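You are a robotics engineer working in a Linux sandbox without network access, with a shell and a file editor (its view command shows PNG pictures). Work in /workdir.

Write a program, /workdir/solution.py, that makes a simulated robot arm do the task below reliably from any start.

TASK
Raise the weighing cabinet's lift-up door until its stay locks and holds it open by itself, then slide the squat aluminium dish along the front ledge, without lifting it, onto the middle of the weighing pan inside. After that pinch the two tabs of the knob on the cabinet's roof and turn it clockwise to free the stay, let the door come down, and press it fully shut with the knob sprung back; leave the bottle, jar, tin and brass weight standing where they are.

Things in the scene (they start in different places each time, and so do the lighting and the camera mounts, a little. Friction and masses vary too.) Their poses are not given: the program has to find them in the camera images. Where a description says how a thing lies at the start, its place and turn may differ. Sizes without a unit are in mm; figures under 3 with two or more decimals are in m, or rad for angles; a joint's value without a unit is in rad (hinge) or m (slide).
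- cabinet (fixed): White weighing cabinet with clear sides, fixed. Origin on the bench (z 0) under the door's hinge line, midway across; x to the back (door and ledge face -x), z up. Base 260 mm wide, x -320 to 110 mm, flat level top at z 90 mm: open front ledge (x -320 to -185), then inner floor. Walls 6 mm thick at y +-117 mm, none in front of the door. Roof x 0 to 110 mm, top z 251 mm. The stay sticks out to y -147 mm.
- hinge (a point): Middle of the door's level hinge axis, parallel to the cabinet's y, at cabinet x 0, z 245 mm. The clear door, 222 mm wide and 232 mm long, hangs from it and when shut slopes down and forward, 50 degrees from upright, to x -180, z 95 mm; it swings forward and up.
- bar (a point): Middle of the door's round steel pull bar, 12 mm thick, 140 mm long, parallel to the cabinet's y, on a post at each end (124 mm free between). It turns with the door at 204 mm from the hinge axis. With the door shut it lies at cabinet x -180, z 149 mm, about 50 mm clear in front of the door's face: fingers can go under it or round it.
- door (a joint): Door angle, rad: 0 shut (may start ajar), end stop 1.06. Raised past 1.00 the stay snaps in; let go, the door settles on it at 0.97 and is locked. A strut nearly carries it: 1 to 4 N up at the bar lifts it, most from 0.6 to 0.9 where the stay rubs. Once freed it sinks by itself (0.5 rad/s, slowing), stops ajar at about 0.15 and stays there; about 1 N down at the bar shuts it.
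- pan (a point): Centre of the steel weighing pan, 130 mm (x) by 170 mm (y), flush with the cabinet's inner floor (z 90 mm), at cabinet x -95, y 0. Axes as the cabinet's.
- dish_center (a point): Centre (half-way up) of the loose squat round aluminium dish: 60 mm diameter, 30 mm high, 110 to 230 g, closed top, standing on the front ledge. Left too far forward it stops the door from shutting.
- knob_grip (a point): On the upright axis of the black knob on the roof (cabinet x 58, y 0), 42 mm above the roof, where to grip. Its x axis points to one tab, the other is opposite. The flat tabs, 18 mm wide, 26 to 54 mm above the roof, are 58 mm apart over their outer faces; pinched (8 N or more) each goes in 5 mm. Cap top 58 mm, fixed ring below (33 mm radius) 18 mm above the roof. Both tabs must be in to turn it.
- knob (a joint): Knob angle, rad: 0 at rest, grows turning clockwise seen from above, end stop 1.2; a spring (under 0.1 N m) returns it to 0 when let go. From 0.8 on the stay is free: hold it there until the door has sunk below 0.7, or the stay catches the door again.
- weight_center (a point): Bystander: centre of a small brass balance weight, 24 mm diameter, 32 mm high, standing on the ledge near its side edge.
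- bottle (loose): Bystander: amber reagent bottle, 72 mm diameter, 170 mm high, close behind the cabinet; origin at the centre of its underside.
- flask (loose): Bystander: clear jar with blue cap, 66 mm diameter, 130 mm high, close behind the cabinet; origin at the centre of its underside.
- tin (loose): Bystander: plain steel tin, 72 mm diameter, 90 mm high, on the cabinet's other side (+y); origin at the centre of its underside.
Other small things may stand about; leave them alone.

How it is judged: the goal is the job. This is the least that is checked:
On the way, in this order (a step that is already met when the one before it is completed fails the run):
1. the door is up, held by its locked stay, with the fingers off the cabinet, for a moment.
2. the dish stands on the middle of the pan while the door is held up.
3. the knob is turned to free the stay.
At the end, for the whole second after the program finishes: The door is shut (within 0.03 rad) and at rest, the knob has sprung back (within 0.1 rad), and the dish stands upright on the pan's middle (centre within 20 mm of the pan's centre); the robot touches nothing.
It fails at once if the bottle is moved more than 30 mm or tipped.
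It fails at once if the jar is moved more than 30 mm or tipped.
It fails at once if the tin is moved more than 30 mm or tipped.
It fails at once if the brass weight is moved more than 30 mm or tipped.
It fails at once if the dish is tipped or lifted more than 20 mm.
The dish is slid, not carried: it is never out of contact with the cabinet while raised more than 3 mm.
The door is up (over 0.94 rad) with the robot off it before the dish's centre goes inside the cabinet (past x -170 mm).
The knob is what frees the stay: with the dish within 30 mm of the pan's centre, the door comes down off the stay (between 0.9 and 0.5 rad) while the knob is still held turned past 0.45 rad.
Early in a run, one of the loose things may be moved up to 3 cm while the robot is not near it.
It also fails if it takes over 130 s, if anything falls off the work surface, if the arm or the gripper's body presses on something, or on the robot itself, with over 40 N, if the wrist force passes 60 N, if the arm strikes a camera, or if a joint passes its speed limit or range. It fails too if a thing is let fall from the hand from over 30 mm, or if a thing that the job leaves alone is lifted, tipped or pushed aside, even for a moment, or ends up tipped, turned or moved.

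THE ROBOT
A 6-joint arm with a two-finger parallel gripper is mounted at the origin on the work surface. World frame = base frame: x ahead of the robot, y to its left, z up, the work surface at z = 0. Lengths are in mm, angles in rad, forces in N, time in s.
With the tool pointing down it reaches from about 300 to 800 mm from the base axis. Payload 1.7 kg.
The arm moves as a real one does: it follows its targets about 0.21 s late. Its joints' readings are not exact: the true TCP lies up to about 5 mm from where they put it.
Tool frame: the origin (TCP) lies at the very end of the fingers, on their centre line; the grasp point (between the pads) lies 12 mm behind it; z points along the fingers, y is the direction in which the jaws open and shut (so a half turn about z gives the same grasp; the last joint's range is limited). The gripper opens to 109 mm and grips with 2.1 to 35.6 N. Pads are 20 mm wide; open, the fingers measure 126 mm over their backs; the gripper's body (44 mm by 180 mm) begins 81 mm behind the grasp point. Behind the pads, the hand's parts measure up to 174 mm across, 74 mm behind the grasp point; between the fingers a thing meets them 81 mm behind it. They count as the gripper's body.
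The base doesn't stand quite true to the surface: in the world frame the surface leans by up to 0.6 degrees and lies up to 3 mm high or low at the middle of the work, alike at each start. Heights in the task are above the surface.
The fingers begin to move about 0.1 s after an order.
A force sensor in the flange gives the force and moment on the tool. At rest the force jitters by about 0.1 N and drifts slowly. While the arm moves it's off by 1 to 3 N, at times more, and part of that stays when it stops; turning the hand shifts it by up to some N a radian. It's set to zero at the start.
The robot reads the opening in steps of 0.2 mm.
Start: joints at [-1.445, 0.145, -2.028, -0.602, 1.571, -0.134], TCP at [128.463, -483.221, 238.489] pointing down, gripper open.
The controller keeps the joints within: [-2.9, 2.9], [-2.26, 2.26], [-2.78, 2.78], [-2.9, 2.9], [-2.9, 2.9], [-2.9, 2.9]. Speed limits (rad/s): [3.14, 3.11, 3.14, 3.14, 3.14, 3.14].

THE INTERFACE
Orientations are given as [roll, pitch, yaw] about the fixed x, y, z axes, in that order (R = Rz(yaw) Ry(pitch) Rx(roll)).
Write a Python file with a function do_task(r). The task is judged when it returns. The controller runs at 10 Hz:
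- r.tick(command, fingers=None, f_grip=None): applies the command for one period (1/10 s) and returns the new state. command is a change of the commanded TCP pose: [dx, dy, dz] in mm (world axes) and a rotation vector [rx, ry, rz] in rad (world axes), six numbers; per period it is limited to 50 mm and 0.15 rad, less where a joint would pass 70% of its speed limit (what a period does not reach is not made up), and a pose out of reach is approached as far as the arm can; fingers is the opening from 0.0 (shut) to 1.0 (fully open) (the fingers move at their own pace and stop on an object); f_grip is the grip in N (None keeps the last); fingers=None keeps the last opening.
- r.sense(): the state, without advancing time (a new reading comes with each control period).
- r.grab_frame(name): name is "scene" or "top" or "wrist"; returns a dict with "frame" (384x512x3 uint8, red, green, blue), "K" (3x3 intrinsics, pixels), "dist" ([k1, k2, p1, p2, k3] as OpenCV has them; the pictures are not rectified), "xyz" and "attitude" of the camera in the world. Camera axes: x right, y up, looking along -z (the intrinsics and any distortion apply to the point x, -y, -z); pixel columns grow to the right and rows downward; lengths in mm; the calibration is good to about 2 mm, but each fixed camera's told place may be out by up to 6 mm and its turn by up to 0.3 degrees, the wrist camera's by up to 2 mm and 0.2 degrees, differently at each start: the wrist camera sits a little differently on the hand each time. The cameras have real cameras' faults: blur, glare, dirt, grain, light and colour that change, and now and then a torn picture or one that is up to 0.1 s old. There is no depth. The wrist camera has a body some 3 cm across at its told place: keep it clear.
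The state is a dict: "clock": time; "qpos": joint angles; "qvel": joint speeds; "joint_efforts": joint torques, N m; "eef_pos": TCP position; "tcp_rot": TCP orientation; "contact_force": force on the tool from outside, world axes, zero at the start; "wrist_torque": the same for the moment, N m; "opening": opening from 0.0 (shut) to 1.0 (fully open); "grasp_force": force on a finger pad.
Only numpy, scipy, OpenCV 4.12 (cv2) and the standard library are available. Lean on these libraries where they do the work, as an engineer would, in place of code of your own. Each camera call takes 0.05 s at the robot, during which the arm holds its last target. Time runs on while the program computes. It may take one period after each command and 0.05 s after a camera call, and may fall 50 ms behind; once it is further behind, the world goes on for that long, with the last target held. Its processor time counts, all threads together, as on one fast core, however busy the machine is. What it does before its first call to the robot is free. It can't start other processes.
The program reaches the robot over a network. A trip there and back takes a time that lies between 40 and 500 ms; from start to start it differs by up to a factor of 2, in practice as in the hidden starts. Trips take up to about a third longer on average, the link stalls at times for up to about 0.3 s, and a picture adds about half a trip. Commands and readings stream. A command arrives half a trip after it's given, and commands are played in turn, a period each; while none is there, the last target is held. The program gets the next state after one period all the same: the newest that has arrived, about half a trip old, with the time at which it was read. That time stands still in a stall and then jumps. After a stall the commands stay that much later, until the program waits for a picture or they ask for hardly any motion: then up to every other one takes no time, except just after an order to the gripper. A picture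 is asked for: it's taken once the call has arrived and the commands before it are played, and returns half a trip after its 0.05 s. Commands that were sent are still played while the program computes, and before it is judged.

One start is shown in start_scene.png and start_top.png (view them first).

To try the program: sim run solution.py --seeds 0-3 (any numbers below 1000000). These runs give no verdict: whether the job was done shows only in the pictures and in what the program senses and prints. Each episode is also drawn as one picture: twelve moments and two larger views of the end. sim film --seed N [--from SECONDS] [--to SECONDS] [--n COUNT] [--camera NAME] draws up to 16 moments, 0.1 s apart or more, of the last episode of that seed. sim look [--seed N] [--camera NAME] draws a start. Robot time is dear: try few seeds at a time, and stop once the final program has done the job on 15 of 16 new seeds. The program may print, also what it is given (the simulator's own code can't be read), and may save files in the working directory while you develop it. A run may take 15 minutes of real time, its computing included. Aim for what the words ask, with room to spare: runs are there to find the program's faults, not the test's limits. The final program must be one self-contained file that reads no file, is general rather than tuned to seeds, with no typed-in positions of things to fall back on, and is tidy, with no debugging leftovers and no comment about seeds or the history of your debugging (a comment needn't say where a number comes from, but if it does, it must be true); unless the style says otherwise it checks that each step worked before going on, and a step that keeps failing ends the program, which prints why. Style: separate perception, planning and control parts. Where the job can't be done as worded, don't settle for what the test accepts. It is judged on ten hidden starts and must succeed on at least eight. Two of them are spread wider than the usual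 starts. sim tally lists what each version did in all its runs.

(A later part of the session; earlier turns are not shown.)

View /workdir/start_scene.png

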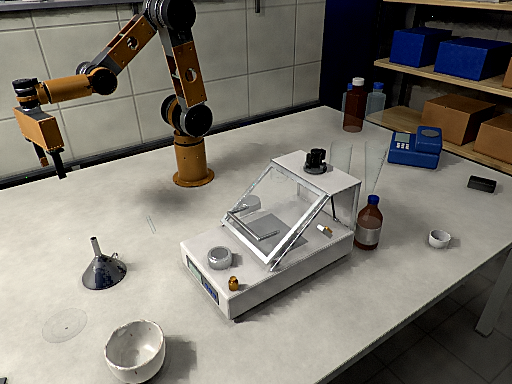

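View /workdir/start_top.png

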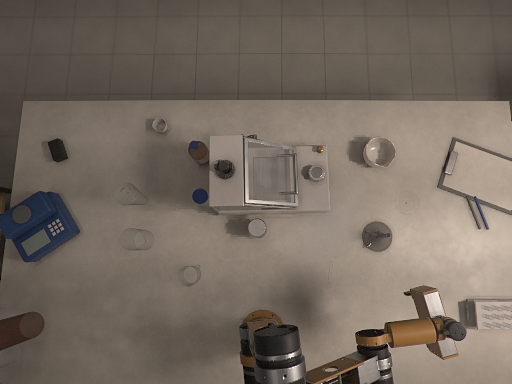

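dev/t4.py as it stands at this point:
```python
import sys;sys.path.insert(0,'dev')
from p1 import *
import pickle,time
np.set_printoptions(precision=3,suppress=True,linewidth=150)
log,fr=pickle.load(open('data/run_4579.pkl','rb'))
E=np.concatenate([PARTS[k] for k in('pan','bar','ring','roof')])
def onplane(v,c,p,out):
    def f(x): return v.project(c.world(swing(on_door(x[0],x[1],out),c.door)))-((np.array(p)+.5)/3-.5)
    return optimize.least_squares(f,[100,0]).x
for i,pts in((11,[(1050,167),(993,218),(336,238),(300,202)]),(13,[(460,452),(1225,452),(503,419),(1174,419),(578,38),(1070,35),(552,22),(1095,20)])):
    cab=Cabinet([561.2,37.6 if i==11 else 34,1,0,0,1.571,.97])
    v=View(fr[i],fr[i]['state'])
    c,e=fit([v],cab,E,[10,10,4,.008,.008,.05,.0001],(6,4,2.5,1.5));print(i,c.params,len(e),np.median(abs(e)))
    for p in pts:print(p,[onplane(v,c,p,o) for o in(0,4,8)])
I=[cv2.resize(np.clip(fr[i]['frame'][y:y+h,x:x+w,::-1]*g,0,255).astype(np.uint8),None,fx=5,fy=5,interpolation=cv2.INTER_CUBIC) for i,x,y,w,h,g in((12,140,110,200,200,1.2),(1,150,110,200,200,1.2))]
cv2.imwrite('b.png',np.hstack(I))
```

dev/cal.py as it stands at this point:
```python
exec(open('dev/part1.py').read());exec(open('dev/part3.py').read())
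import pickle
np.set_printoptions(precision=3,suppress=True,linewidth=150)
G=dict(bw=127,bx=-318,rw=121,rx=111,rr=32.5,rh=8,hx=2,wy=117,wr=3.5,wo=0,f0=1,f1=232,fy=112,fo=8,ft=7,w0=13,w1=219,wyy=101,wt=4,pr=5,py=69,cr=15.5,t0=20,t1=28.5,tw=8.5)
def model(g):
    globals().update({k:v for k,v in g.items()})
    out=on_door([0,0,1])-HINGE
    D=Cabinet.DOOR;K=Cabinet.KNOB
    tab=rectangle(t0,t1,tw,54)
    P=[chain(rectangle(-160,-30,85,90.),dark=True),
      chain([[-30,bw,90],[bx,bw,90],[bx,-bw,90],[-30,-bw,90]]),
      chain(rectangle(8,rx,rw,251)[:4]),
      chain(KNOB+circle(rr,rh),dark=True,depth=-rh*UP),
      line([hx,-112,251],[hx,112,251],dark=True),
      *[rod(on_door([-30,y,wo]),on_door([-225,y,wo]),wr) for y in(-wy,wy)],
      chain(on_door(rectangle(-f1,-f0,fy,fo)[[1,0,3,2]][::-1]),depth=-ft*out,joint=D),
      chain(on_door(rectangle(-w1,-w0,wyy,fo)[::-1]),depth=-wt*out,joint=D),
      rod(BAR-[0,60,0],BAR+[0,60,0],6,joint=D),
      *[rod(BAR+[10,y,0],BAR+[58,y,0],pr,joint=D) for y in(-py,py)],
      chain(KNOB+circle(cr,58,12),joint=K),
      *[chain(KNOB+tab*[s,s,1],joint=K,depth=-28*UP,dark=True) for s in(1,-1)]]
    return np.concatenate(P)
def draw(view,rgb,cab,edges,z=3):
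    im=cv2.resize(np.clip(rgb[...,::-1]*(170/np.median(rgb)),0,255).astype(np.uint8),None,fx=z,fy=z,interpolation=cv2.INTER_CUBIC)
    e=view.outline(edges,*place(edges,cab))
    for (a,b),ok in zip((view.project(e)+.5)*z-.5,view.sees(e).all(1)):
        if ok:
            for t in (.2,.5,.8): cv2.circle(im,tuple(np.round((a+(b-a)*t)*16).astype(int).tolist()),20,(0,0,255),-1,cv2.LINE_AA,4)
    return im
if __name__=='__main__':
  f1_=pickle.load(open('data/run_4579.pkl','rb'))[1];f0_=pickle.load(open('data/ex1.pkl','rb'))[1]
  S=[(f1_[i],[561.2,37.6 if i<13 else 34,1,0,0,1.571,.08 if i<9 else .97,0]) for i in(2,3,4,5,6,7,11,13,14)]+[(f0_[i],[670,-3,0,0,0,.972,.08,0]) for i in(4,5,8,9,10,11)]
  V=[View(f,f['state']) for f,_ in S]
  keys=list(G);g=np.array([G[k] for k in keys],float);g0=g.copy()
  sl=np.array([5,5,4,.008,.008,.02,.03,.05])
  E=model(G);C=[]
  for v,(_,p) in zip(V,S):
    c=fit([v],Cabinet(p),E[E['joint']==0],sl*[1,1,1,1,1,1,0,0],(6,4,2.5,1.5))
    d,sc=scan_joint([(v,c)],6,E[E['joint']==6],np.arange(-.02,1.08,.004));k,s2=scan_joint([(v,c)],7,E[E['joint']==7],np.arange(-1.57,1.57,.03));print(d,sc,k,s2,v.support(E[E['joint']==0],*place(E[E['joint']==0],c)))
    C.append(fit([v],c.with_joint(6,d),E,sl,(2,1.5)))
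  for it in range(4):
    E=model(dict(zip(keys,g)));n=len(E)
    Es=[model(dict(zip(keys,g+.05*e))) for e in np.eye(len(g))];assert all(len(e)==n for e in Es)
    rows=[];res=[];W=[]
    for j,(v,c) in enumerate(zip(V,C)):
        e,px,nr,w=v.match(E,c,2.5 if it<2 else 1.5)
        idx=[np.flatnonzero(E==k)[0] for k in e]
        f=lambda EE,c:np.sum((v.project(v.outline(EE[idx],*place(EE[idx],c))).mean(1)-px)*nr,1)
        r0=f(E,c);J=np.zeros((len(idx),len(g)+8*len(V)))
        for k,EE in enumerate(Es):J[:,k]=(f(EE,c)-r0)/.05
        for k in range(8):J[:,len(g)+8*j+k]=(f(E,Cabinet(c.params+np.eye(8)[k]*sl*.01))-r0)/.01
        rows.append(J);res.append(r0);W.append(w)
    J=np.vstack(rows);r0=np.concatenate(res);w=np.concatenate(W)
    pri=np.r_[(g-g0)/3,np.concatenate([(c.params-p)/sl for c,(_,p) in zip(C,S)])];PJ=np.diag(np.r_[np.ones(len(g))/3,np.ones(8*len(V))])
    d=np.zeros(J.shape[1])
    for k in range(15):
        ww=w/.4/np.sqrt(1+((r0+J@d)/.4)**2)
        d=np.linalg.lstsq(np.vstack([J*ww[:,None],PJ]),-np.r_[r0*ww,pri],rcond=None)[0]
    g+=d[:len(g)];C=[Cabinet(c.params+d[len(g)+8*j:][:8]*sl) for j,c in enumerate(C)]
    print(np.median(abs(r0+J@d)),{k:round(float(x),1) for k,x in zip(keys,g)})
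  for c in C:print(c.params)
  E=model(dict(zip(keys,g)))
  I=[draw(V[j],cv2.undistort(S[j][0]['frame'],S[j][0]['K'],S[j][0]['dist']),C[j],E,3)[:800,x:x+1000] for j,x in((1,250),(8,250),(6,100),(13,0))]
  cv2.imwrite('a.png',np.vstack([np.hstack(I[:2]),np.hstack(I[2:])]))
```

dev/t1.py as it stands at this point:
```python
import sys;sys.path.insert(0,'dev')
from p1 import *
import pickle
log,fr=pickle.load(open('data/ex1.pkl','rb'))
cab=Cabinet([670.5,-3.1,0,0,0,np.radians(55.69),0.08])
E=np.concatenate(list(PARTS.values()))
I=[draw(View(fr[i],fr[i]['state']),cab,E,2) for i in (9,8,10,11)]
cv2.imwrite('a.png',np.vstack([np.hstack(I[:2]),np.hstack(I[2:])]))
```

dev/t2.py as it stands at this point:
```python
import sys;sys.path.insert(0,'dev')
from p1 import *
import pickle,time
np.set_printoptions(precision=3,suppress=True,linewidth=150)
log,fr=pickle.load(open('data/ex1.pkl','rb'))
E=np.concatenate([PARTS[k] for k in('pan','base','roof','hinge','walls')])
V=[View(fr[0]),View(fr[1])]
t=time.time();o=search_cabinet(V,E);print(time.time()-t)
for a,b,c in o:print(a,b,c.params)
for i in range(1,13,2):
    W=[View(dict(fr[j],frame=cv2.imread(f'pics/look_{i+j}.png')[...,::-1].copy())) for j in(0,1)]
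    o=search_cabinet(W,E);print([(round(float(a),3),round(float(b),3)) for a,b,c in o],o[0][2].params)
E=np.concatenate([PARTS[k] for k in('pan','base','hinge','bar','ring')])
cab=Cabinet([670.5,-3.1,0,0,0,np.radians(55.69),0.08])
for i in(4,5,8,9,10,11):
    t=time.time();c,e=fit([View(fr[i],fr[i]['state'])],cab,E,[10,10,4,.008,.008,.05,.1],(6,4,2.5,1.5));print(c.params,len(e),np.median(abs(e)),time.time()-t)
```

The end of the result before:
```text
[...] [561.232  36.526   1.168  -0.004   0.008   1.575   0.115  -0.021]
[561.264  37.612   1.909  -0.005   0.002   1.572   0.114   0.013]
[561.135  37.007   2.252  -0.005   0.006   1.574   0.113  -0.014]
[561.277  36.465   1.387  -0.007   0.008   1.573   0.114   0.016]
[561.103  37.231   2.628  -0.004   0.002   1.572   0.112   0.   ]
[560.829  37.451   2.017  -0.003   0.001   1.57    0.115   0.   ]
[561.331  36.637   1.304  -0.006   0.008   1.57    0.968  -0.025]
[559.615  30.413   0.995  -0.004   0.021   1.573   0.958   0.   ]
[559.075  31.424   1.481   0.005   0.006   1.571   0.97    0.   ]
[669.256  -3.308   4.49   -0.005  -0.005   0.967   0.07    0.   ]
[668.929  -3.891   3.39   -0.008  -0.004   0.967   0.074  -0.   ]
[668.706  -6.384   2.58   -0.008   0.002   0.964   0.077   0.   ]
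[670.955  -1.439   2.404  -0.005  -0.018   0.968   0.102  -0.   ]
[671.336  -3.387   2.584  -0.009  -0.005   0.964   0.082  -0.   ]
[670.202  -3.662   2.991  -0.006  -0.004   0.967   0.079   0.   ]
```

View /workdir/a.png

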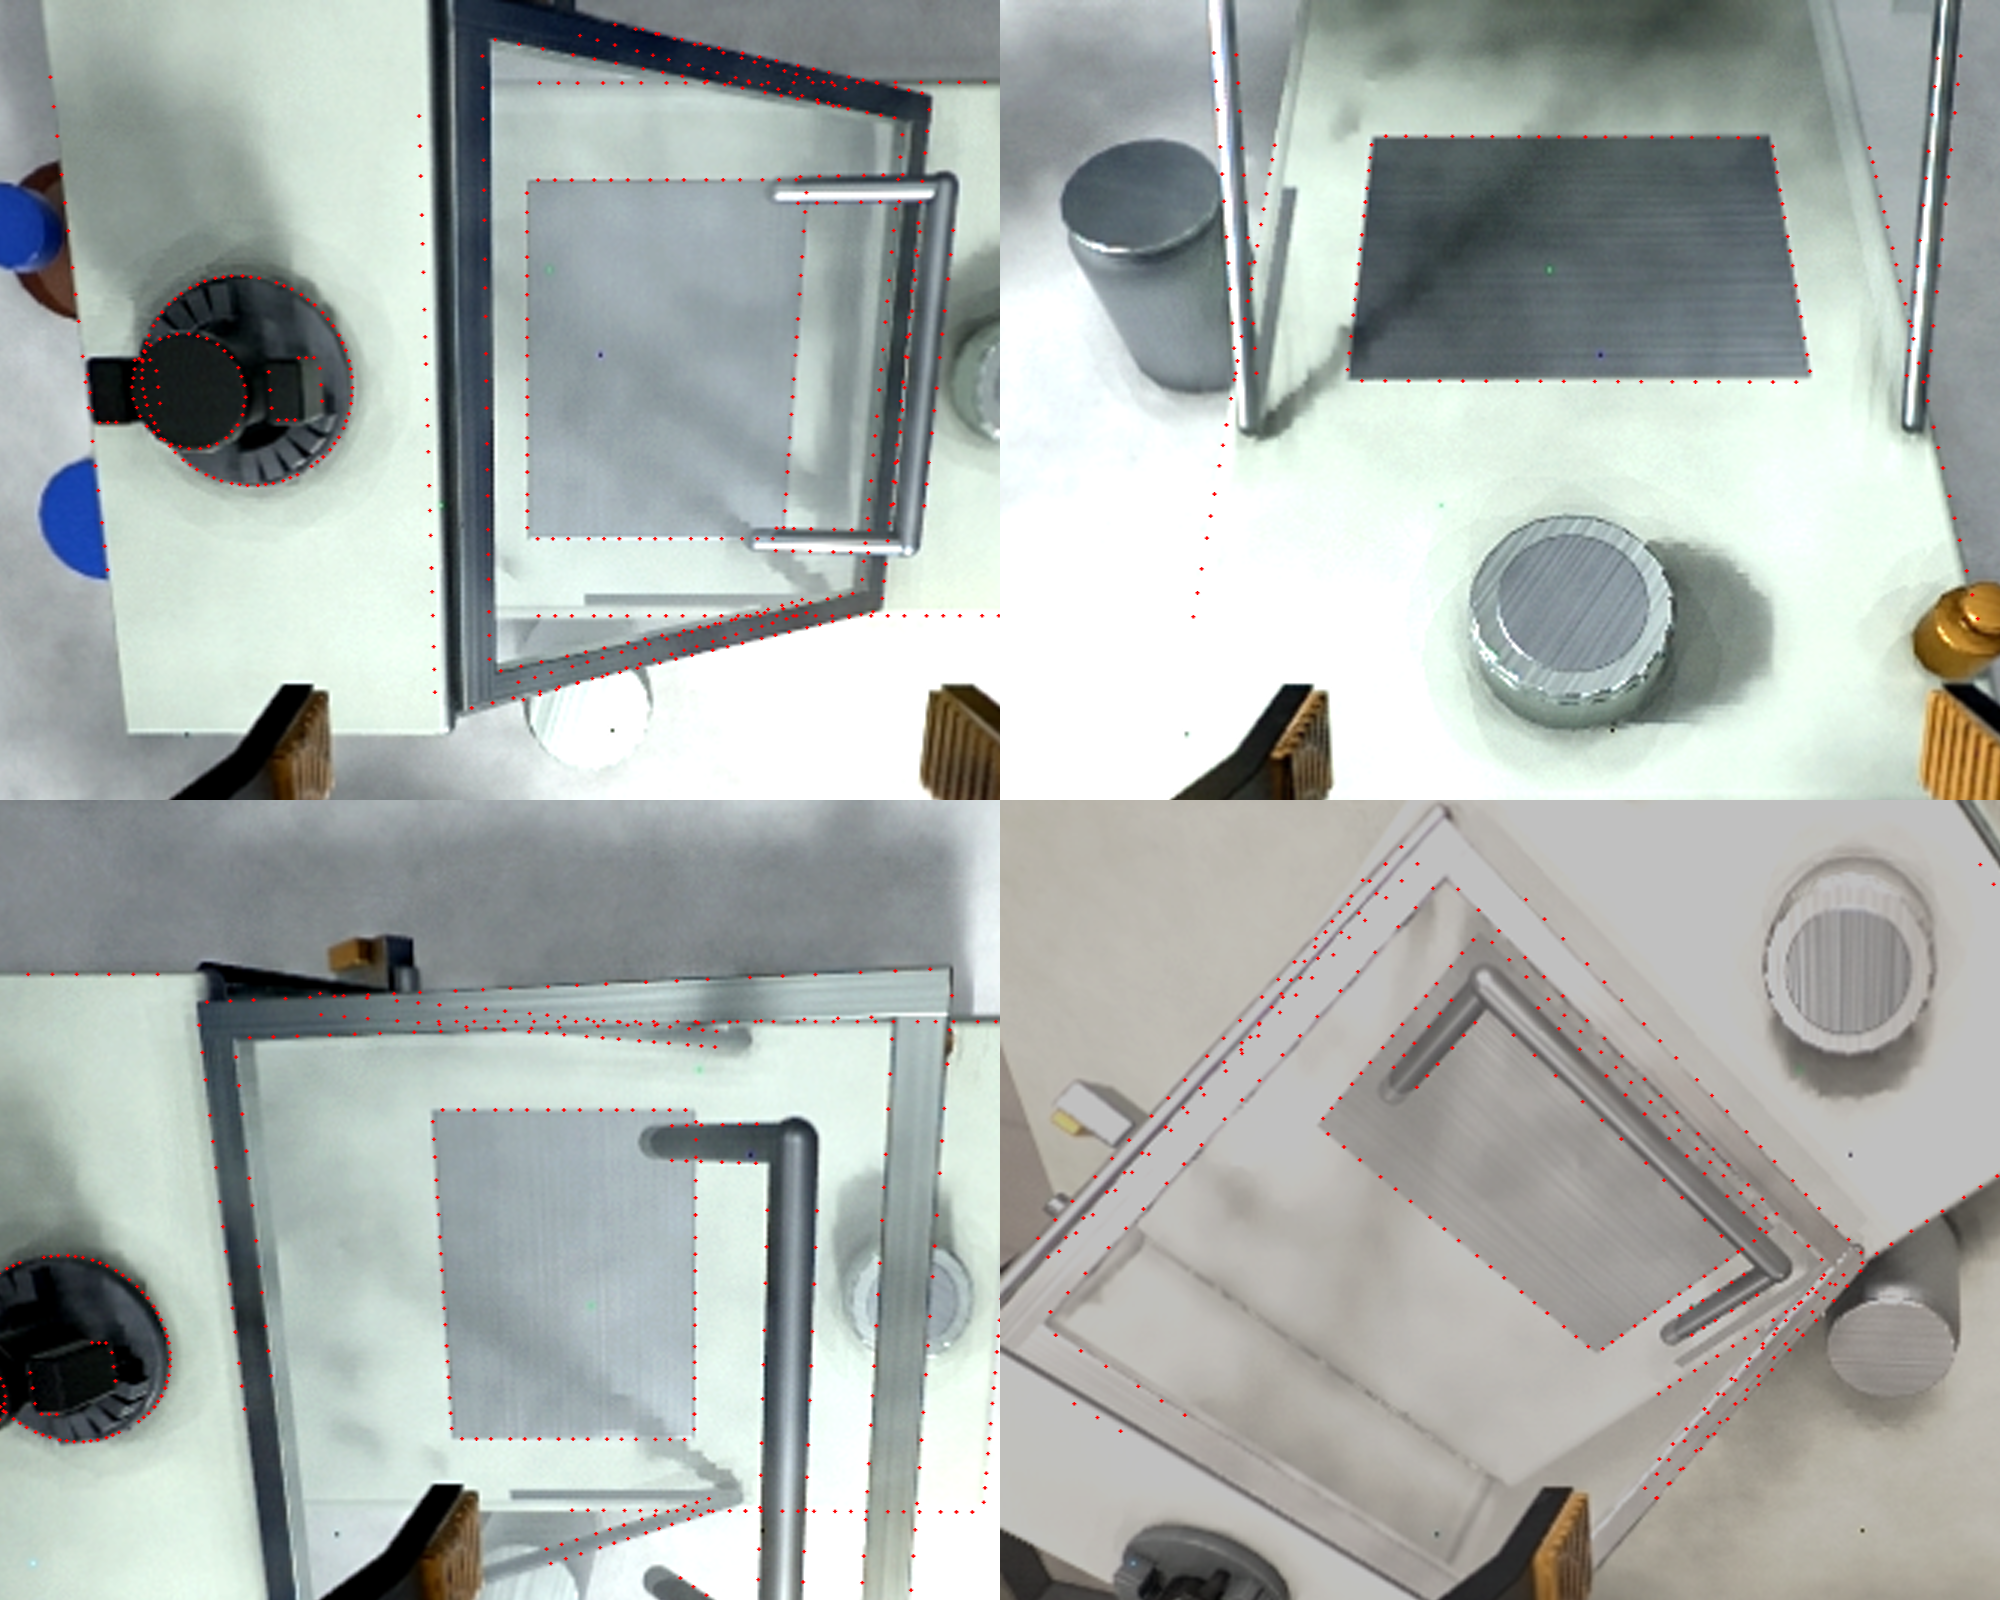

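```bash
cd /workdir; cat > dev/part2.py <<'E'

def tab_edges(side):
    corners = KNOB + rectangle(20, 28, 8, 54) * [side, side, 1]
    return chain(corners, depth=-28 * UP, dark=True, joint=Cabinet.KNOB)


DOOR_NORMAL = on_door(UP) - HINGE
BODY_EDGES = np.concatenate([
    chain(PAN + rectangle(-65, 65, 85, 0), dark=True),
    chain(rectangle(-318, -30, 126.5, FLOOR_Z)[[2, 3, 0, 1]]),                  # base
    chain(rectangle(-3, 111.5, 121.5, ROOF_Z)),                                 # roof
    *(rod(on_door([-30, y, 1]), on_door([-225, y, 1]), 3.4) for y in (-116.5, 116.5)),  # rails
])
RING_EDGES = chain(KNOB + circle(32.5, 8), depth=-8 * UP, dark=True)
FIXED_EDGES = np.concatenate([BODY_EDGES, RING_EDGES])
DOOR_EDGES = np.concatenate([
    chain(on_door(rectangle(-233, 0, 112.8, 9.7)[[2, 3, 0, 1]]), depth=-6.8 * DOOR_NORMAL),
    chain(on_door(rectangle(-219, -14, 102, 9.7)[::-1]), depth=-2 * DOOR_NORMAL),
    rod(BAR - [0, 60, 0], BAR + [0, 60, 0], BAR_THICKNESS / 2),
    *(rod(BAR + [10, y, 0], BAR + [58, y, 0], 4.8) for y in (-70, 70)),         # posts
])
DOOR_EDGES["joint"] = Cabinet.DOOR
KNOB_EDGES = np.concatenate([chain(KNOB + circle(15.2, 58, 12), joint=Cabinet.KNOB),
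                             tab_edges(1), tab_edges(-1)])
DISH_EDGES = np.concatenate([
    chain(circle(22, FLOOR_Z + DISH_HEIGHT)),                                   # disc on its top
    chain(circle(DISH_RADIUS, FLOOR_Z + DISH_HEIGHT - 2), depth=-26 * UP),
])

E
cat > dev/part4.py <<'E'

# ======================================================================================
# Planning
# ======================================================================================

SHOULDER_Z, UPPER_ARM, FOREARM = 270.63, 360.83, 290.85
WRIST_LINK, WRIST_OFFSET, HAND_LENGTH = 203.75, 66.82, 224.41
JOINT_LIMITS = np.array([2.9, 2.26, 2.78, 2.9, 2.9, 2.9])


def hand_rotation(pose):
    return Rotation.from_euler("xyz", [np.pi, -pose[4], pose[3]])


def arm_posture(pose):
    """Joint angles (elbow up) and the fourth joint's position, or None if out of reach."""
    hand = hand_rotation(pose).as_matrix()
    wrist = pose[:3] - HAND_LENGTH * hand[:, 2]
    q1 = np.arctan2(wrist[1], wrist[0]) - np.arcsin(WRIST_OFFSET / np.hypot(*wrist[:2]))
    plane = about_z(q1)
    fingers = hand[:, 2] @ plane
    pitch = np.arctan2(-fingers[2], fingers[0])
    link = plane @ about_y(pitch) @ UP
    fourth = wrist - WRIST_LINK * link
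    out, up = fourth @ plane[:, 0], fourth[2] - SHOULDER_Z
    bend = (out ** 2 + up ** 2 - UPPER_ARM ** 2 - FOREARM ** 2) / (2 * UPPER_ARM * FOREARM)
    if abs(bend) > 1:
        return None
    bend = np.arccos(bend)
    q2 = np.arctan2(out, up) - np.arctan2(FOREARM * np.sin(bend), UPPER_ARM + FOREARM * np.cos(bend))
    q6 = -np.arctan2(link @ hand[:, 1], link @ hand[:, 0])
    return np.array([q1, q2, -bend, pitch - q2 - bend, np.arccos(-fingers[1]), q6]), fourth

E
cat > dev/t5.py <<'E'
for k in '1234':exec(open(f'dev/part{k}.py').read())
import pickle
np.set_printoptions(precision=2,suppress=True,linewidth=170)
log,fr=pickle.load(open('data/run_4579.pkl','rb'))
for s in(log[0],log[200],log[-1]):
    print(s['qpos'],arm_posture(np.r_[s['eef_pos'],s['tcp_rot'][2],-s['tcp_rot'][1]])[0])
for x,y in((520,100),(520,-130),(620,130),(720,130),(720,-130)):
  for yaw in(40,55,75,90,100):
    c=Cabinet([x,y,0,0,0,np.radians(yaw),0,0]);o=[]
    for p,t in(([-340,0,200],.7),([-320,60,105],.7),([-125,0,105],.96)):
        a=arm_posture(np.r_[c.world(p),c.yaw,t]);o.append(None if a is None else f"q3,5,6 {a[0][[2,4,5]]} j4 {c.local(a[1]).round()}")
    print(x,y,yaw,*o)
E
python3 dev/t5.py
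```

```text
[-1.45  0.15 -2.03 -0.6   1.57 -0.13] [-1.44  0.15 -2.03 -0.6   1.57 -0.13]
[-0.38  0.51 -1.89 -0.84  1.57 -0.38] [-0.38  0.51 -1.89 -0.83  1.57 -0.38]
[-0.76  0.75 -1.02  0.33  2.06 -2.46] [-0.76  0.75 -1.01  0.33  2.06 -2.46]
520 100 40 q3,5,6 [-2.67  2.22 -2.01] j4 [-418.  184.  428.] None q3,5,6 [-2.7   2.46 -1.06] j4 [-366.  177.  152.]
520 100 55 q3,5,6 [-2.37  2.19 -2.14] j4 [-401.  172.  442.] q3,5,6 [-2.74  2.18 -2.17] j4 [-377.  229.  350.] q3,5,6 [-2.66  2.53 -1.55] j4 [-311.  204.  230.]
520 100 75 q3,5,6 [-1.83  2.13 -2.31] j4 [-379.  150.  460.] q3,5,6 [-2.18  2.11 -2.35] j4 [-355.  204.  369.] q3,5,6 [-2.23  2.47 -2.07] j4 [-253.  179.  313.]
520 100 90 q3,5,6 [-1.36  2.07 -2.44] j4 [-365.  131.  472.] q3,5,6 [-1.74  2.04 -2.49] j4 [-341.  184.  381.] q3,5,6 [-1.85  2.37 -2.33] j4 [-228.  147.  349.]
520 100 100 q3,5,6 [-0.99  2.02 -2.53] j4 [-357.  117.  479.] q3,5,6 [-1.43  2.   -2.57] j4 [-333.  170.  387.] q3,5,6 [-1.59  2.3  -2.47] j4 [-217.  127.  365.]
520 -130 40 q3,5,6 [-2.11  2.17 -2.21] j4 [-392.  164.  450.] q3,5,6 [-2.46  2.15 -2.24] j4 [-367.  219.  358.] q3,5,6 [-2.46  2.52 -1.81] j4 [-281.  198.  274.]
520 -130 55 q3,5,6 [-1.68  2.11 -2.35] j4 [-375.  145.  464.] q3,5,6 [-2.03  2.09 -2.39] j4 [-351.  199.  372.] q3,5,6 [-2.09  2.44 -2.15] j4 [-245.  170.  325.]
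520 -130 75 q3,5,6 [-0.96  2.03 -2.52] j4 [-358.  118.  478.] q3,5,6 [-1.41  2.   -2.56] j4 [-334.  171.  387.] q3,5,6 [-1.57  2.3  -2.46] j4 [-218.  128.  364.]
520 -130 90 None q3,5,6 [-0.84  1.93 -2.69] j4 [-325.  150.  395.] q3,5,6 [-1.16  2.18 -2.63] j4 [-207.   99.  379.]
520 -130 100 None None q3,5,6 [-0.86  2.09 -2.73] j4 [-202.   82.  386.]
620 130 40 q3,5,6 [-2.78  2.27 -1.54] j4 [-489.  204.  368.] None q3,5,6 [-2.32  2.36 -0.78] j4 [-392.  144.  115.]
620 130 55 q3,5,6 [-2.33  2.25 -1.84] j4 [-443.  197.  406.] q3,5,6 [-2.66  2.26 -1.81] j4 [-427.  258.  308.] q3,5,6 [-2.3   2.5  -1.24] j4 [-347.  193.  180.]
620 130 75 q3,5,6 [-1.68  2.19 -2.13] j4 [-401.  172.  442.] q3,5,6 [-2.03  2.18 -2.15] j4 [-379.  230.  349.] q3,5,6 [-1.98  2.51 -1.84] j4 [-277.  196.  279.]
620 130 90 q3,5,6 [-1.08  2.13 -2.31] j4 [-379.  150.  461.] q3,5,6 [-1.51  2.11 -2.34] j4 [-356.  206.  368.] q3,5,6 [-1.56  2.43 -2.19] j4 [-241.  166.  330.]
620 130 100 q3,5,6 [-0.44  2.08 -2.42] j4 [-367.  134.  470.] q3,5,6 [-1.1   2.06 -2.46] j4 [-344.  189.  378.] q3,5,6 [-1.23  2.36 -2.36] j4 [-226.  144.  352.]
720 130 40 q3,5,6 [-2.56  2.25 -1.28] j4 [-529.  195.  334.] q3,5,6 [-2.72  2.23 -1.16] j4 [-526.  247.  225.] q3,5,6 [-1.97  2.32 -0.7 ] j4 [-398.  132.  106.]
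720 130 55 q3,5,6 [-2.11  2.27 -1.65] j4 [-472.  203.  382.] q3,5,6 [-2.38  2.27 -1.61] j4 [-459.  264.  281.] q3,5,6 [-1.92  2.48 -1.12] j4 [-359.  184.  162.]
720 130 75 q3,5,6 [-1.35  2.22 -2.02] j4 [-417.  184.  429.] q3,5,6 [-1.73  2.22 -2.02] j4 [-396.  243.  334.] q3,5,6 [-1.6   2.52 -1.74] j4 [-289.  201.  261.]
720 130 90 q3,5,6 [-0.39  2.16 -2.24] j4 [-388.  160.  453.] q3,5,6 [-1.09  2.15 -2.26] j4 [-366.  218.  360.] q3,5,6 [-1.1   2.46 -2.11] j4 [-248.  174.  320.]
720 130 100 None q3,5,6 [-0.37  2.09 -2.39] j4 [-351.  199.  372.] q3,5,6 [-0.58  2.38 -2.31] j4 [-230.  151.  346.]
720 -130 40 q3,5,6 [-1.92  2.26 -1.76] j4 [-455.  200.  397.] q3,5,6 [-2.22  2.26 -1.74] j4 [-439.  261.  298.] q3,5,6 [-1.87  2.51 -1.29] j4 [-341.  196.  188.]
720 -130 55 q3,5,6 [-1.33  2.22 -2.03] j4 [-416.  183.  429.] q3,5,6 [-1.71  2.22 -2.03] j4 [-395.  242.  335.] q3,5,6 [-1.59  2.52 -1.75] j4 [-288.  200.  264.]
720 -130 75 None q3,5,6 [-0.78  2.12 -2.33] j4 [-357.  208.  367.] q3,5,6 [-0.85  2.42 -2.23] j4 [-238.  162.  335.]
720 -130 90 None None None
720 -130 100 None None None
```

```bash
cd /workdir; python3 - <<'E'
s=open('dev/part3.py').read()
s+='''
class Perception:
    """Takes the pictures and keeps the estimate of the cabinet."""

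    # How far x, y, z, roll, pitch, yaw, door and tabs may be out before a fit.
    ROUGH = [10, 10, 4, 0.008, 0.008, 0.05, 0, 0]
    FINE = [4, 4, 3, 0.006, 0.006, 0.01, 0, 0]
    DOOR_ANGLES = np.arange(-0.024, DOOR_STOP + 0.02, 0.008)
    TAB_HEADINGS = np.arange(-np.pi / 2, np.pi / 2, 0.03)
    LEDGE = (-310, -190), (-105, 105)
    FLOOR = (-310, -40), (-105, 105)

    def __init__(self, arm):
        self.arm = arm
        self.surveyed = None    # the reference that every later wrist picture is fitted from
        self.in_scene = None    # the cabinet where the scene camera has it

    def locate(self):
        """The cabinet's rough pose, from the fixed cameras."""
        views = [self.arm.picture("scene"), self.arm.picture("top")]
        cabinet, support = search_cabinet(views)
        if support < 0.15:
            raise StepFailed("the fixed cameras do not show the cabinet")
        cabinet = fit(views, cabinet, BODY_EDGES, self.ROUGH, (3, 2))
        self.in_scene = fit(views[:1], cabinet, BODY_EDGES, self.ROUGH, (3, 2, 1.5))
        self.surveyed = cabinet
        return cabinet

    def survey(self, views):
        """Sets the reference from wrist pictures of the whole cabinet."""
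        cabinet = fit(views, self.surveyed, FIXED_EDGES, self.ROUGH, (10, 6, 3, 1.5))
        self._check(views, cabinet)
        door = self._door([(view, cabinet) for view in views])
        self.surveyed = self._with_door(views, cabinet, door)
        return self.surveyed

    def look(self):
        """A wrist picture and the cabinet as it lies from this hand pose.

        The arm's and the camera's errors change with the pose, so the hand always works from
        a look taken close to where it is going.
        """
        for _ in range(3):
            view = self.arm.picture("wrist")
            cabinet = fit([view], self.surveyed, FIXED_EDGES, self.FINE, (8, 4, 2, 1.5))
            if self._fits(view, cabinet):
                return view, cabinet
        raise StepFailed("the wrist picture does not fit the cabinet")

    def look_at_door(self):
        view, cabinet = self.look()
        return view, self._with_door([view], cabinet, self._door([(view, cabinet)]))

    def look_at_knob(self):
        view, cabinet = self.look()
        tabs, support = scan_joint([(view, cabinet)], Cabinet.KNOB, KNOB_EDGES, self.TAB_HEADINGS)
        if support < 0.25:
            raise StepFailed("the knob's tabs are not to be seen")
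        return fit([view], cabinet.with_joint(Cabinet.KNOB, tabs),
                   np.r_[FIXED_EDGES, KNOB_EDGES], self.FINE[:6] + [0, 0.05], (2, 1.5))

    def door_from_afar(self):
        """The door angle from the scene camera, for when the hand is busy elsewhere."""
        return self._door([(self.arm.picture("scene"), self.in_scene)])

    @staticmethod
    def dish(view, cabinet, region):
        spot, support = search_dish(view, cabinet, *region)
        if support < 0.3:
            raise StepFailed("the dish is not to be seen")
        return spot

    def _door(self, sights):
        door, support = scan_joint(sights, Cabinet.DOOR, DOOR_EDGES, self.DOOR_ANGLES)
        if support < 0.2:
            raise StepFailed("the door is not to be seen")
        return door

    def _with_door(self, views, cabinet, door):
        return fit(views, cabinet.with_joint(Cabinet.DOOR, door), np.r_[FIXED_EDGES, DOOR_EDGES],
                   self.FINE[:6] + [0.02, 0], (2, 1.5))

    @staticmethod
    def _fits(view, cabinet):
        return view.support(FIXED_EDGES, *place(FIXED_EDGES, cabinet)) > 0.25

    def _check(self, views, cabinet):
        if not all(self._fits(view, cabinet) for view in views):
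            raise StepFailed("the wrist pictures do not fit the cabinet")

'''
open('dev/part3.py','w').write(s)
s=open('dev/part4.py').read()
s+='''
def in_reach(pose):
    posture = arm_posture(pose)
    if posture is None:
        return False
    q = posture[0]
    return np.all(np.abs(q) < JOINT_LIMITS - 0.06) and q[2] < -0.3 and q[4] < 2.75


def along(route, steps=4):
    """Poses spread along a route's straight legs."""
    return np.concatenate([np.linspace(a, b, steps + 1) for a, b in zip(route, route[1:])])


def checked(route):
    if not all(map(in_reach, along([route[0], *route]))):
        raise StepFailed("the arm cannot reach the poses it needs")
    return route


def hand_pose(cabinet, point, heading, tilt=0.0):
    """A hand pose from a point and a heading in the cabinet frame."""
    return np.r_[cabinet.world(point), (cabinet.yaw + heading + np.pi) % (2 * np.pi) - np.pi, tilt]


ACROSS = -np.pi / 2     # heading at which the jaws open along the cabinet's x


def overhead(cabinet, point, heading=ACROSS):
    """A pose for looking or passing: fingers down, or leaning as far as the reach demands."""
    for tilt in (0.0, 0.1, 0.2, 0.3, 0.4):
        pose = hand_pose(cabinet, point, heading, tilt)
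        if in_reach(pose + [0, 0, 10, 0, 0]):
            return pose
    raise StepFailed("the cabinet is out of reach")


def survey_routes(cabinet, here):
    """Routes to two poses from which the wrist camera sees the whole cabinet."""
    back, front = overhead(cabinet, [-50, 55, 400]), overhead(cabinet, [-180, 45, 360])
    risen = here + 0.25 * (back - here)
    risen[2] = back[2]
    return checked([risen, back]), checked([front])


BAR_GAP = 38.0      # jaw opening round the bar: the rear finger must miss the door
BAR_DEPTH = 17.0    # how far the fingertips reach past the bar's axis


def bar_hover(cabinet):
    return overhead(cabinet, bar_at(cabinet.door) + 55 * UP)


def bar_grip(cabinet, door):
    return hand_pose(cabinet, bar_at(door) - BAR_DEPTH * UP, ACROSS)


def door_arc(cabinet, start, end):
    """The hand stays upright on the bar's arc; the round bar turns between the pads."""
    return checked([bar_grip(cabinet, door) for door in np.linspace(start, end, 20)])


def knob_hover(cabinet):
    return overhead(cabinet, KNOB + 80 * UP)


def knob_grip(cabinet):
    return hand_pose(cabinet, KNOB + 30 * UP, ACROSS + cabinet.tabs)


def over_open_door(cabinet):
    """Passing poses above the raised door: in front of it, and over its middle."""
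    return overhead(cabinet, [-290, 0, 380], ACROSS / 3), overhead(cabinet, [-130, 0, 385])


def box_distance(points, low, high):
    return np.linalg.norm(np.maximum(0, np.maximum(np.subtract(low, points), points - high)),
                          axis=-1)


# Balls (x, y, z, radius in the tool frame) round the gripper's body, the camera and the wrist.
HAND_BALLS = np.array([[x, y, z, 0] for x in (-22, 22) for y in (-90, -45, 0, 45, 90)
                       for z in (-86, -130, -175)]
                      + [[69, -20, -163, 20], [0, 0, -190, 42], [0, 0, -HAND_LENGTH, 48]], float)


def clearance(cabinet, pose):
    """Room between the hand or wrist and the open cabinet or what may stand on ledge and bench."""
    centres = pose[:3] + hand_rotation(pose).apply(HAND_BALLS[:, :3])
    link = np.linspace(centres[-1], arm_posture(pose)[1], 4)[1:]
    points = cabinet.local(np.r_[centres, link])
    radii = np.r_[HAND_BALLS[:, 3], 45, 45, 55]
    shut, raised = ((points - HINGE) @ about_y(DOOR_SLOPE - np.pi / 2 + door) for door in (0, 0.97))
    shut[:, 1] = np.abs(shut[:, 1])
    distance = np.min([points[:, 2] - (FLOOR_Z + 32),
                       box_distance(shut, [-240, 112, -200], [0, 121, 5]),
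                       box_distance(raised, [-233, -113, 0], [0, 113, 10]),
                       box_distance(raised, [-206, -76, 10], [-150, 76, 48])], axis=0)
    return (distance - radii).min()


class DishPush:
    """Slides the dish ahead of the two parted fingertips, which centre it and cannot lift it.

    The hand leans further and further back as it goes, so as to pass under the raised door.
    """

    GAP = 40.0
    LEAD = np.sqrt(DISH_RADIUS ** 2 - (GAP / 2) ** 2)   # fingertips to the dish's axis
    TIP = 10.0                                          # half the fingertips' width
    INNER_TILT = 0.94

    def __init__(self, cabinet, dish, heading, ledge_tilt):
        self.cabinet, self.heading, self.ledge_tilt = cabinet, heading, ledge_tilt
        forward = about_z(heading)[:, 0]
        touch, goal = dish - self.LEAD * forward, PAN - self.LEAD * forward
        behind = touch - 18 * forward
        # The tips sink a little on the way, so that their friction holds the dish down.
        stroke = np.linspace(touch + 25.5 * UP, goal + 23.5 * UP, 6)
        self.view = self._view(dish)
        self.approach = [self._tips(behind + 45 * UP), self._tips(behind + 25.5 * UP)]
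        self.stroke = [self._tips(point) for point in stroke]
        self.retreat = [self._tips(point + 14 * UP) for point in
                        np.linspace(stroke[-1] - 20 * forward, behind + 35 * UP, 4)] + [self.view]

    def _tips(self, point):
        """The pose that puts the fingertips' leading edge at a point."""
        tilt = np.interp(point[0], [-290, -150], [self.ledge_tilt, self.INNER_TILT])
        pose = hand_pose(self.cabinet, point, self.heading, tilt)
        pose[:3] -= hand_rotation(pose).apply([self.TIP, 0, 0])
        return pose

    def _view(self, dish):
        spot = [min(dish[0], -250), dish[1], FLOOR_Z + DISH_HEIGHT]
        pose = hand_pose(self.cabinet, spot, self.heading, self.ledge_tilt)
        pose[:3] -= hand_rotation(pose).apply([25, 0, 85])
        return pose

    def room(self):
        front = over_open_door(self.cabinet)[0]
        poses = np.r_[along([front, self.view], 6),
                      along([self.view, *self.approach, *self.stroke, *self.retreat], 1)]
        if not all(map(in_reach, poses)):
            return -np.inf
        return min(clearance(self.cabinet, pose) for pose in poses)

    @classmethod
    def plan(cls, cabinet, dish):
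        """The most natural hand attitude that the arm can hold all the way with room to spare."""
        bearing = np.arctan2(PAN[1] - dish[1], PAN[0] - dish[0])
        options = [(heading, tilt) for heading in np.linspace(-0.45, 0.45, 7)
                   for tilt in (0.7, 0.55, 0.4, 0.85) if abs(heading - bearing) < 0.6]
        options.sort(key=lambda o: abs(o[0] - bearing / 3) + abs(o[1] - 0.7))
        best, most = None, 5.0
        for option in options:
            push = cls(cabinet, dish, *option)
            room = push.room()
            if room > most:
                best, most = push, room
            if most > 14:
                break
        if best is None:
            raise StepFailed("there is no clear way to push the dish onto the pan")
        return best

'''
open('dev/part4.py','w').write(s)
E
cat > dev/part5.py <<'E'

# ======================================================================================
# Control
# ======================================================================================

class Arm:
    """Streams hand poses to the robot and works the jaws."""

    def __init__(self, robot):
        self.robot = robot
        self.state = robot.sense()
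        self.pose = np.r_[self.state["eef_pos"], self.state["tcp_rot"][2], 0.0]
        self.rotation = Rotation.from_euler("xyz", self.state["tcp_rot"])
        self.settled = True

    @property
    def gap(self):
        return self.state["opening"] * JAW_SPAN

    @property
    def deflection(self):
        """How far the hand is from where it is told to be; the arm gives under load."""
        return self.state["eef_pos"] - self.pose[:3]

    def _step(self, pose, **jaws):
        rotation = hand_rotation(pose)
        command = np.r_[pose[:3] - self.pose[:3], (rotation * self.rotation.inv()).as_rotvec()]
        self.state = self.robot.tick(command, **jaws)
        self.pose, self.rotation = np.array(pose), rotation

    def hold(self, seconds):
        for _ in range(round(seconds / PERIOD)):
            self._step(self.pose)

    def follow(self, route, speed=260.0, turn_rate=0.9, max_force=25.0):
        """Moves smoothly through the route's poses. On meeting something it goes back."""
        corners = np.array([self.pose, *route])
        legs = np.diff(corners, axis=0)
        times = np.maximum(np.linalg.norm(legs[:, :3], axis=1) / speed,
                           np.linalg.norm(legs[:, 3:], axis=1) / turn_rate)
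        times = np.r_[0, np.cumsum(times + 1e-6)]
        ticks = np.linspace(0, times[-1], int(times[-1] / PERIOD) + 2)
        poses = np.column_stack([np.interp(ticks, times, c) for c in corners.T])
        poses = np.pad(poses, ((1, 1), (0, 0)), mode="edge")
        poses = ndimage.uniform_filter1d(poses, 3, axis=0, mode="nearest")
        unloaded = np.array(self.state["contact_force"])
        self.settled = False
        for index in range(1, len(poses)):
            self._step(poses[index])
            force = np.linalg.norm(self.state["contact_force"] - unloaded)
            if force > max_force:
                for pose in poses[index::-1]:
                    self._step(pose)
                raise StepFailed(f"the hand met something ({force:.0f} N)")

    def picture(self, camera):
        """A view taken at rest. The call returns only when all earlier commands are played."""
        if not self.settled:
            self.hold(0.5)
        for _ in range(4):
            shot = self.robot.grab_frame(camera)
            self.state = self.robot.sense()
            if np.abs(self.state["qvel"]).max() < 0.03:
                break
            self.hold(0.2)
        self.settled = True
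        return View(shot, self.state if camera == "wrist" else None)

    def settle(self):
        self.picture("wrist")

    def rezero(self):
        """With the hand at rest and free, takes up any drift between target and reading."""
        self.pose[:3] = self.state["eef_pos"]

    def start_jaws(self, gap, force=None):
        self._step(self.pose, fingers=gap / JAW_SPAN, f_grip=force)

    def set_jaws(self, gap):
        self.start_jaws(gap)
        self._wait(lambda: abs(self.gap - gap) < 4, "the jaws do not move as told")

    def pinch(self, force, width):
        """Shuts the jaws on something of a known width and lets the arm centre on it."""
        self.start_jaws(0.0, force)
        self._wait(lambda: self.state["grasp_force"] > 0.7 * force and self.gap < width + 2.5,
                   "the jaws did not close on it")
        self.hold(0.3)
        if self.gap < width - 3:
            raise StepFailed("the jaws closed on nothing")
        jaw_axis = self.rotation.apply([0, 1, 0])
        return np.r_[np.clip(self.deflection @ jaw_axis, -5, 5) * jaw_axis, 0, 0]

    def _wait(self, condition, complaint, seconds=4.0):
        for _ in range(round(seconds / PERIOD)):
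            if condition():
                return
            self.hold(PERIOD)
        raise StepFailed(f"{complaint} (opening {self.gap:.1f} mm)")


# ======================================================================================
# The job
# ======================================================================================

class Job:
    ATTEMPTS = 3
    LAST_ATTEMPT_AT = 112.0

    def __init__(self, robot):
        self.arm = Arm(robot)
        self.eyes = Perception(self.arm)
        self.cabinet = None
        self.dish = None

    def run(self):
        for step in (self.find_cabinet, self.survey, self.raise_door, self.slide_dish,
                     self.free_stay, self.shut_door):
            if not self.attempt(step):
                return
        print("Done: the dish is on the pan, the door is shut and the knob is back.")

    def attempt(self, step):
        name = step.__name__.replace("_", " ")
        for _ in range(self.ATTEMPTS):
            try:
                outcome = step()
            except StepFailed as failure:
                print(f"{self.arm.state['clock']:5.1f} s  {name} failed: {failure}")
                if self.arm.state["clock"] > self.LAST_ATTEMPT_AT:
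                    break
            else:
                print(f"{self.arm.state['clock']:5.1f} s  {name}: {outcome}")
                return True
        print(f"Stopping: could not {name}.")
        return False

    def find_cabinet(self):
        self.cabinet = self.eyes.locate()
        x, y, _ = self.cabinet.origin
        return f"at ({x:.0f}, {y:.0f}) mm, turned {np.degrees(self.cabinet.yaw):.0f} degrees"

    def survey(self):
        views = []
        for route in survey_routes(self.cabinet, self.arm.pose):
            self.arm.follow(route, speed=330)
            views.append(self.arm.picture("wrist"))
        self.arm.rezero()
        self.cabinet = self.eyes.survey(views)
        self.dish = self.eyes.dish(views[-1], self.cabinet, Perception.LEDGE)
        return f"door at {self.cabinet.door:.2f} rad, dish at {self.dish[:2].round()} mm"

    def raise_door(self):
        # Aiming past the end stop makes up for the arm's give and the bar's roll in the pads.
        self.swing_door(DOOR_STOP + 0.04, ease_to=1.02, grip=14.0)
        if self.cabinet.door < 0.93:
            raise StepFailed(f"the stay did not lock (door at {self.cabinet.door:.2f} rad)")
        return f"locked at {self.cabinet.door:.2f} rad"

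    def slide_dish(self):
        arm = self.arm
        arm.start_jaws(DishPush.GAP)
        front, _ = over_open_door(self.cabinet)
        passing = [front] if arm.pose[2] > ROOF_Z else []
        arm.follow(passing + [DishPush.plan(self.cabinet, self.dish).view])
        if self.dish_error() > 10:
            push = DishPush.plan(self.cabinet, self.dish)
            arm.follow(push.approach, speed=110, max_force=15)
            try:
                arm.follow(push.stroke, speed=55, max_force=15)
            except StepFailed:
                arm.follow([push.approach[0], push.view], speed=110)
                raise
            arm.follow(push.retreat, speed=160)
            self.dish_error()
        error = np.linalg.norm(self.dish - PAN)
        if error > 13:
            raise StepFailed(f"the dish is {error:.0f} mm from the pan's middle")
        return f"{error:.1f} mm from the pan's middle"

    def dish_error(self):
        view, self.cabinet = self.eyes.look()
        self.dish = self.eyes.dish(view, self.cabinet, Perception.FLOOR)
        return np.linalg.norm(self.dish - PAN)

    def free_stay(self):
        arm = self.arm
        hover = knob_hover(self.cabinet)
        if np.linalg.norm(arm.pose[:3] - hover[:3]) > 30:
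            arm.start_jaws(JAW_SPAN)
            arm.follow(checked([*over_open_door(self.cabinet), hover]))
        cabinet = self.eyes.look_at_knob()
        arm.rezero()
        grip = knob_grip(cabinet)
        turned = grip - [0, 0, 0, 1.05, 0]
        checked([grip, turned])
        arm.start_jaws(85.0)
        arm.follow([np.r_[hover[:3], grip[3], hover[4]], grip], speed=90, max_force=15)
        try:
            arm.hold(0.3)
            centring = arm.pinch(30.0, TABS_PINCHED)
            arm.follow([grip + centring, turned + centring], speed=20, turn_rate=0.7, max_force=35)
            door = self.watch_door_sink()
            arm.follow([grip + centring], max_force=35)
        finally:
            arm.set_jaws(75.0)
            arm.start_jaws(JAW_SPAN)
            arm.follow([np.r_[hover[:3], arm.pose[3], hover[4]], hover], speed=140)
        self.cabinet = self.eyes.look_at_knob().with_joint(Cabinet.DOOR, door)
        left_turned = cabinet.tabs - self.cabinet.tabs
        if abs(left_turned) > 0.1:
            raise StepFailed(f"the knob did not spring back ({left_turned:.2f} rad)")
        return f"door down to {door:.2f} rad, knob back at {left_turned:.2f} rad"

    def watch_door_sink(self):
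        for _ in range(5):
            self.arm.hold(0.6)
            door = self.eyes.door_from_afar()
            if door < 0.42:
                return door
        raise StepFailed(f"the door stays at {door:.2f} rad")

    def shut_door(self):
        # Aiming past shut presses the door home; the light grip slips before it presses hard.
        view = self.swing_door(-0.035, ease_to=-0.01, grip=8.0)
        if self.cabinet.door > 0.02:
            raise StepFailed(f"the door is still ajar ({self.cabinet.door:.3f} rad)")
        return f"door at {self.cabinet.door:.3f} rad"

    def swing_door(self, target, ease_to, grip):
        """Takes the bar, swings the door, lets go and looks where the door has come to rest."""
        arm = self.arm
        cabinet = self.hover_over_bar()
        arm.set_jaws(BAR_GAP)
        arm.follow(checked([bar_grip(cabinet, cabinet.door)]), speed=90, max_force=15)
        try:
            arm.hold(0.3)
            arm.pinch(grip, BAR_THICKNESS)
            arm.follow(door_arc(cabinet, cabinet.door, target), speed=60, max_force=35)
            arm.hold(0.5)
            arm.follow(door_arc(cabinet, target, ease_to), speed=60, max_force=35)
        finally:
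            arm.start_jaws(BAR_GAP + 10)
            arm.set_jaws(BAR_GAP + 10)
            arm.follow([arm.pose + [0, 0, 70, 0, 0]], speed=140)
            arm.start_jaws(JAW_SPAN)
            arm.hold(0.3)
        view, self.cabinet = self.eyes.look_at_door()
        return view

    def hover_over_bar(self):
        """Gets above the bar and looks until the door is found at rest."""
        arm = self.arm
        for _ in range(4):
            hover = bar_hover(self.cabinet)
            if np.linalg.norm(hover[:3] - arm.pose[:3]) > 20:
                level = np.r_[hover[:2], max(hover[2], arm.pose[2]), hover[3:]]
                arm.follow(checked([level, hover]))
            before = self.cabinet.door
            _, self.cabinet = self.eyes.look_at_door()
            arm.rezero()
            if abs(self.cabinet.door - before) < 0.02:
                return self.cabinet
        raise StepFailed("the door does not come to rest")


def do_task(r):
    Job(r).run()
E
cat > dev/build.sh <<'E'
cd /workdir; cat dev/part[1-5].py > solution.py; cat solution.py dev/rec.py > dev/run.py
E
sh dev/build.sh
for s in $(seq 10 33); do sim look --seed $s --camera top; sim look --seed $s --camera scene; done | tail -1
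cat > dev/t6.py <<'E'
exec(open('solution.py').read())
import pickle,time
np.set_printoptions(precision=2,suppress=True,linewidth=170)
log,fr=pickle.load(open('data/ex1.pkl','rb'))
for i in list(range(1,13,2))+list(range(14,62,2)):
    W=[View(dict(fr[j],frame=cv2.imread(f'pics/look_{i+j}.png')[...,::-1].copy())) for j in(0,1)]
    t=time.time();c,s=search_cabinet(W);t=time.time()-t
    o=[]
    t2=time.time()
    for d in([-280,70,90],[-280,-50,90],[-230,0,90]):
        try:p=DishPush.plan(c,np.array(d,float));o.append((round(float(p.heading),2),p.ledge_tilt,round(float(p.room()))))
        except StepFailed as e:o.append(str(e))
    print(i,c.origin[:2],round(np.degrees(c.yaw)),round(float(s),2),round(t,2),o,round(time.time()-t2,2),knob_hover(c)[4],in_reach(knob_grip(c)))
E
python3 dev/t6.py
```

```text
picture: /workdir/pics/look_61.png
1 [551.98  46.04] 88 0.36 0.19 [(-0.3, 0.7, 14), (-0.3, 0.85, 12), (-0.3, 0.7, 14)] 0.22 0.0 True
3 [649.   -90.23] 60 0.4 0.19 [(-0.15, 0.7, 16), (-0.0, 0.7, 16), (-0.0, 0.7, 16)] 0.04 0.0 True
5 [665.94 -96.73] 78 0.43 0.19 [(-0.3, 0.7, 14), (-0.3, 0.7, 14), (-0.3, 0.7, 14)] 0.1 0.0 True
7 [639.26 102.81] 58 0.33 0.19 [(-0.0, 0.7, 16), (0.15, 0.7, 16), (-0.0, 0.7, 16)] 0.04 0.0 True
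9 [680.27 -17.78] 68 0.33 0.19 [(-0.15, 0.7, 16), (-0.0, 0.7, 16), (-0.0, 0.7, 16)] 0.04 0.0 True
11 [614.41  -4.99] 66 0.35 0.19 [(-0.15, 0.7, 16), (-0.0, 0.7, 16), (-0.0, 0.7, 16)] 0.04 0.0 True
14 [657.   -42.23] 60 0.45 0.19 [(-0.15, 0.7, 16), (0.15, 0.7, 15), (-0.0, 0.7, 16)] 0.03 0.0 True
16 [665.   121.77] 60 0.28 0.19 [(-0.0, 0.7, 16), (0.15, 0.7, 16), (-0.0, 0.7, 16)] 0.04 0.0 True
18 [526.77  16.79] 62 0.3 0.18 [(-0.15, 0.7, 16), (-0.15, 0.7, 16), (-0.15, 0.7, 16)] 0.08 0.0 True
20 [652.27 102.22] 68 0.48 0.19 [(-0.15, 0.7, 16), (0.15, 0.7, 16), (-0.0, 0.7, 16)] 0.03 0.0 True
22 [539.98  94.04] 88 0.42 0.19 [(-0.3, 0.7, 14), (-0.3, 0.7, 14), (-0.3, 0.7, 14)] 0.18 0.0 True
24 [623.26  38.81] 58 0.39 0.19 [(-0.15, 0.7, 16), (0.15, 0.7, 16), (-0.0, 0.7, 16)] 0.03 0.0 True
26 [584.27  66.22] 68 0.44 0.19 [(-0.15, 0.7, 16), (-0.0, 0.7, 16), (-0.0, 0.7, 16)] 0.04 0.0 True
28 [556.27 -29.78] 68 0.36 0.18 [(-0.3, 0.7, 14), (-0.3, 0.7, 14), (-0.3, 0.7, 14)] 0.18 0.0 True
30 [617.   113.77] 60 0.49 0.18 [(-0.0, 0.7, 16), (0.15, 0.7, 16), (-0.0, 0.7, 16)] 0.04 0.0 True
32 [595.26  30.81] 58 0.4 0.18 [(-0.15, 0.7, 16), (0.15, 0.7, 16), (-0.0, 0.7, 16)] 0.03 0.0 True
34 [531.97 139.72] 76 0.29 0.18 [(-0.15, 0.7, 16), (-0.0, 0.7, 16), (-0.0, 0.7, 16)] 0.04 0.0 True
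36 [654.77  48.79] 62 0.24 0.18 [(-0.15, 0.7, 16), (0.15, 0.7, 16), (-0.0, 0.7, 16)] 0.03 0.0 True
38 [602.01  76.25] 74 0.28 0.19 [(-0.15, 0.7, 16), (-0.15, 0.7, 16), (-0.15, 0.7, 16)] 0.08 0.0 True
40 [601.    97.77] 60 0.48 0.18 [(-0.0, 0.7, 16), (0.15, 0.7, 16), (-0.0, 0.7, 16)] 0.04 0.0 True
42 [490.01  32.25] 74 0.41 0.18 [(-0.3, 0.7, 14), (-0.3, 0.7, 14), (-0.3, 0.7, 14)] 0.18 0.0 True
44 [498.16 -66.5 ] 70 0.39 0.18 [(-0.3, 0.7, 14), (-0.3, 0.85, 13), (-0.3, 0.7, 14)] 0.22 0.0 True
46 [545.93  22.56] 82 0.46 0.19 [(-0.3, 0.7, 14), (-0.3, 0.7, 14), (-0.3, 0.7, 14)] 0.17 0.0 True
48 [620.27 -25.78] 68 0.4 0.18 [(-0.15, 0.7, 16), (-0.15, 0.7, 16), (-0.15, 0.7, 16)] 0.08 0.0 True
50 [571.26 222.81] 58 0.46 0.18 ['there is no clear way to push the dish onto the pan', (0.15, 0.7, 16), (0.15, 0.7, 16)] 0.05 0.0 True
52 [594.41 -20.99] 66 0.42 0.18 [(-0.15, 0.7, 16), (-0.15, 0.7, 16), (-0.15, 0.7, 16)] 0.08 0.0 True
54 [705.94 -36.73] 78 0.4 0.18 [(-0.3, 0.7, 14), (-0.3, 0.7, 14), (-0.3, 0.7, 14)] 0.11 0.0 True
56 [530.01  24.25] 74 0.44 0.17 [(-0.3, 0.7, 14), (-0.3, 0.7, 14), (-0.3, 0.7, 14)] 0.17 0.0 True
58 [646.16 117.5 ] 70 0.39 0.17 [(-0.15, 0.7, 16), (0.15, 0.7, 16), (-0.0, 0.7, 16)] 0.03 0.0 True
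60 [556.57 -12.13] 64 0.53 0.17 [(-0.15, 0.7, 16), (-0.15, 0.7, 16), (-0.15, 0.7, 16)] 0.08 0.0 True
```

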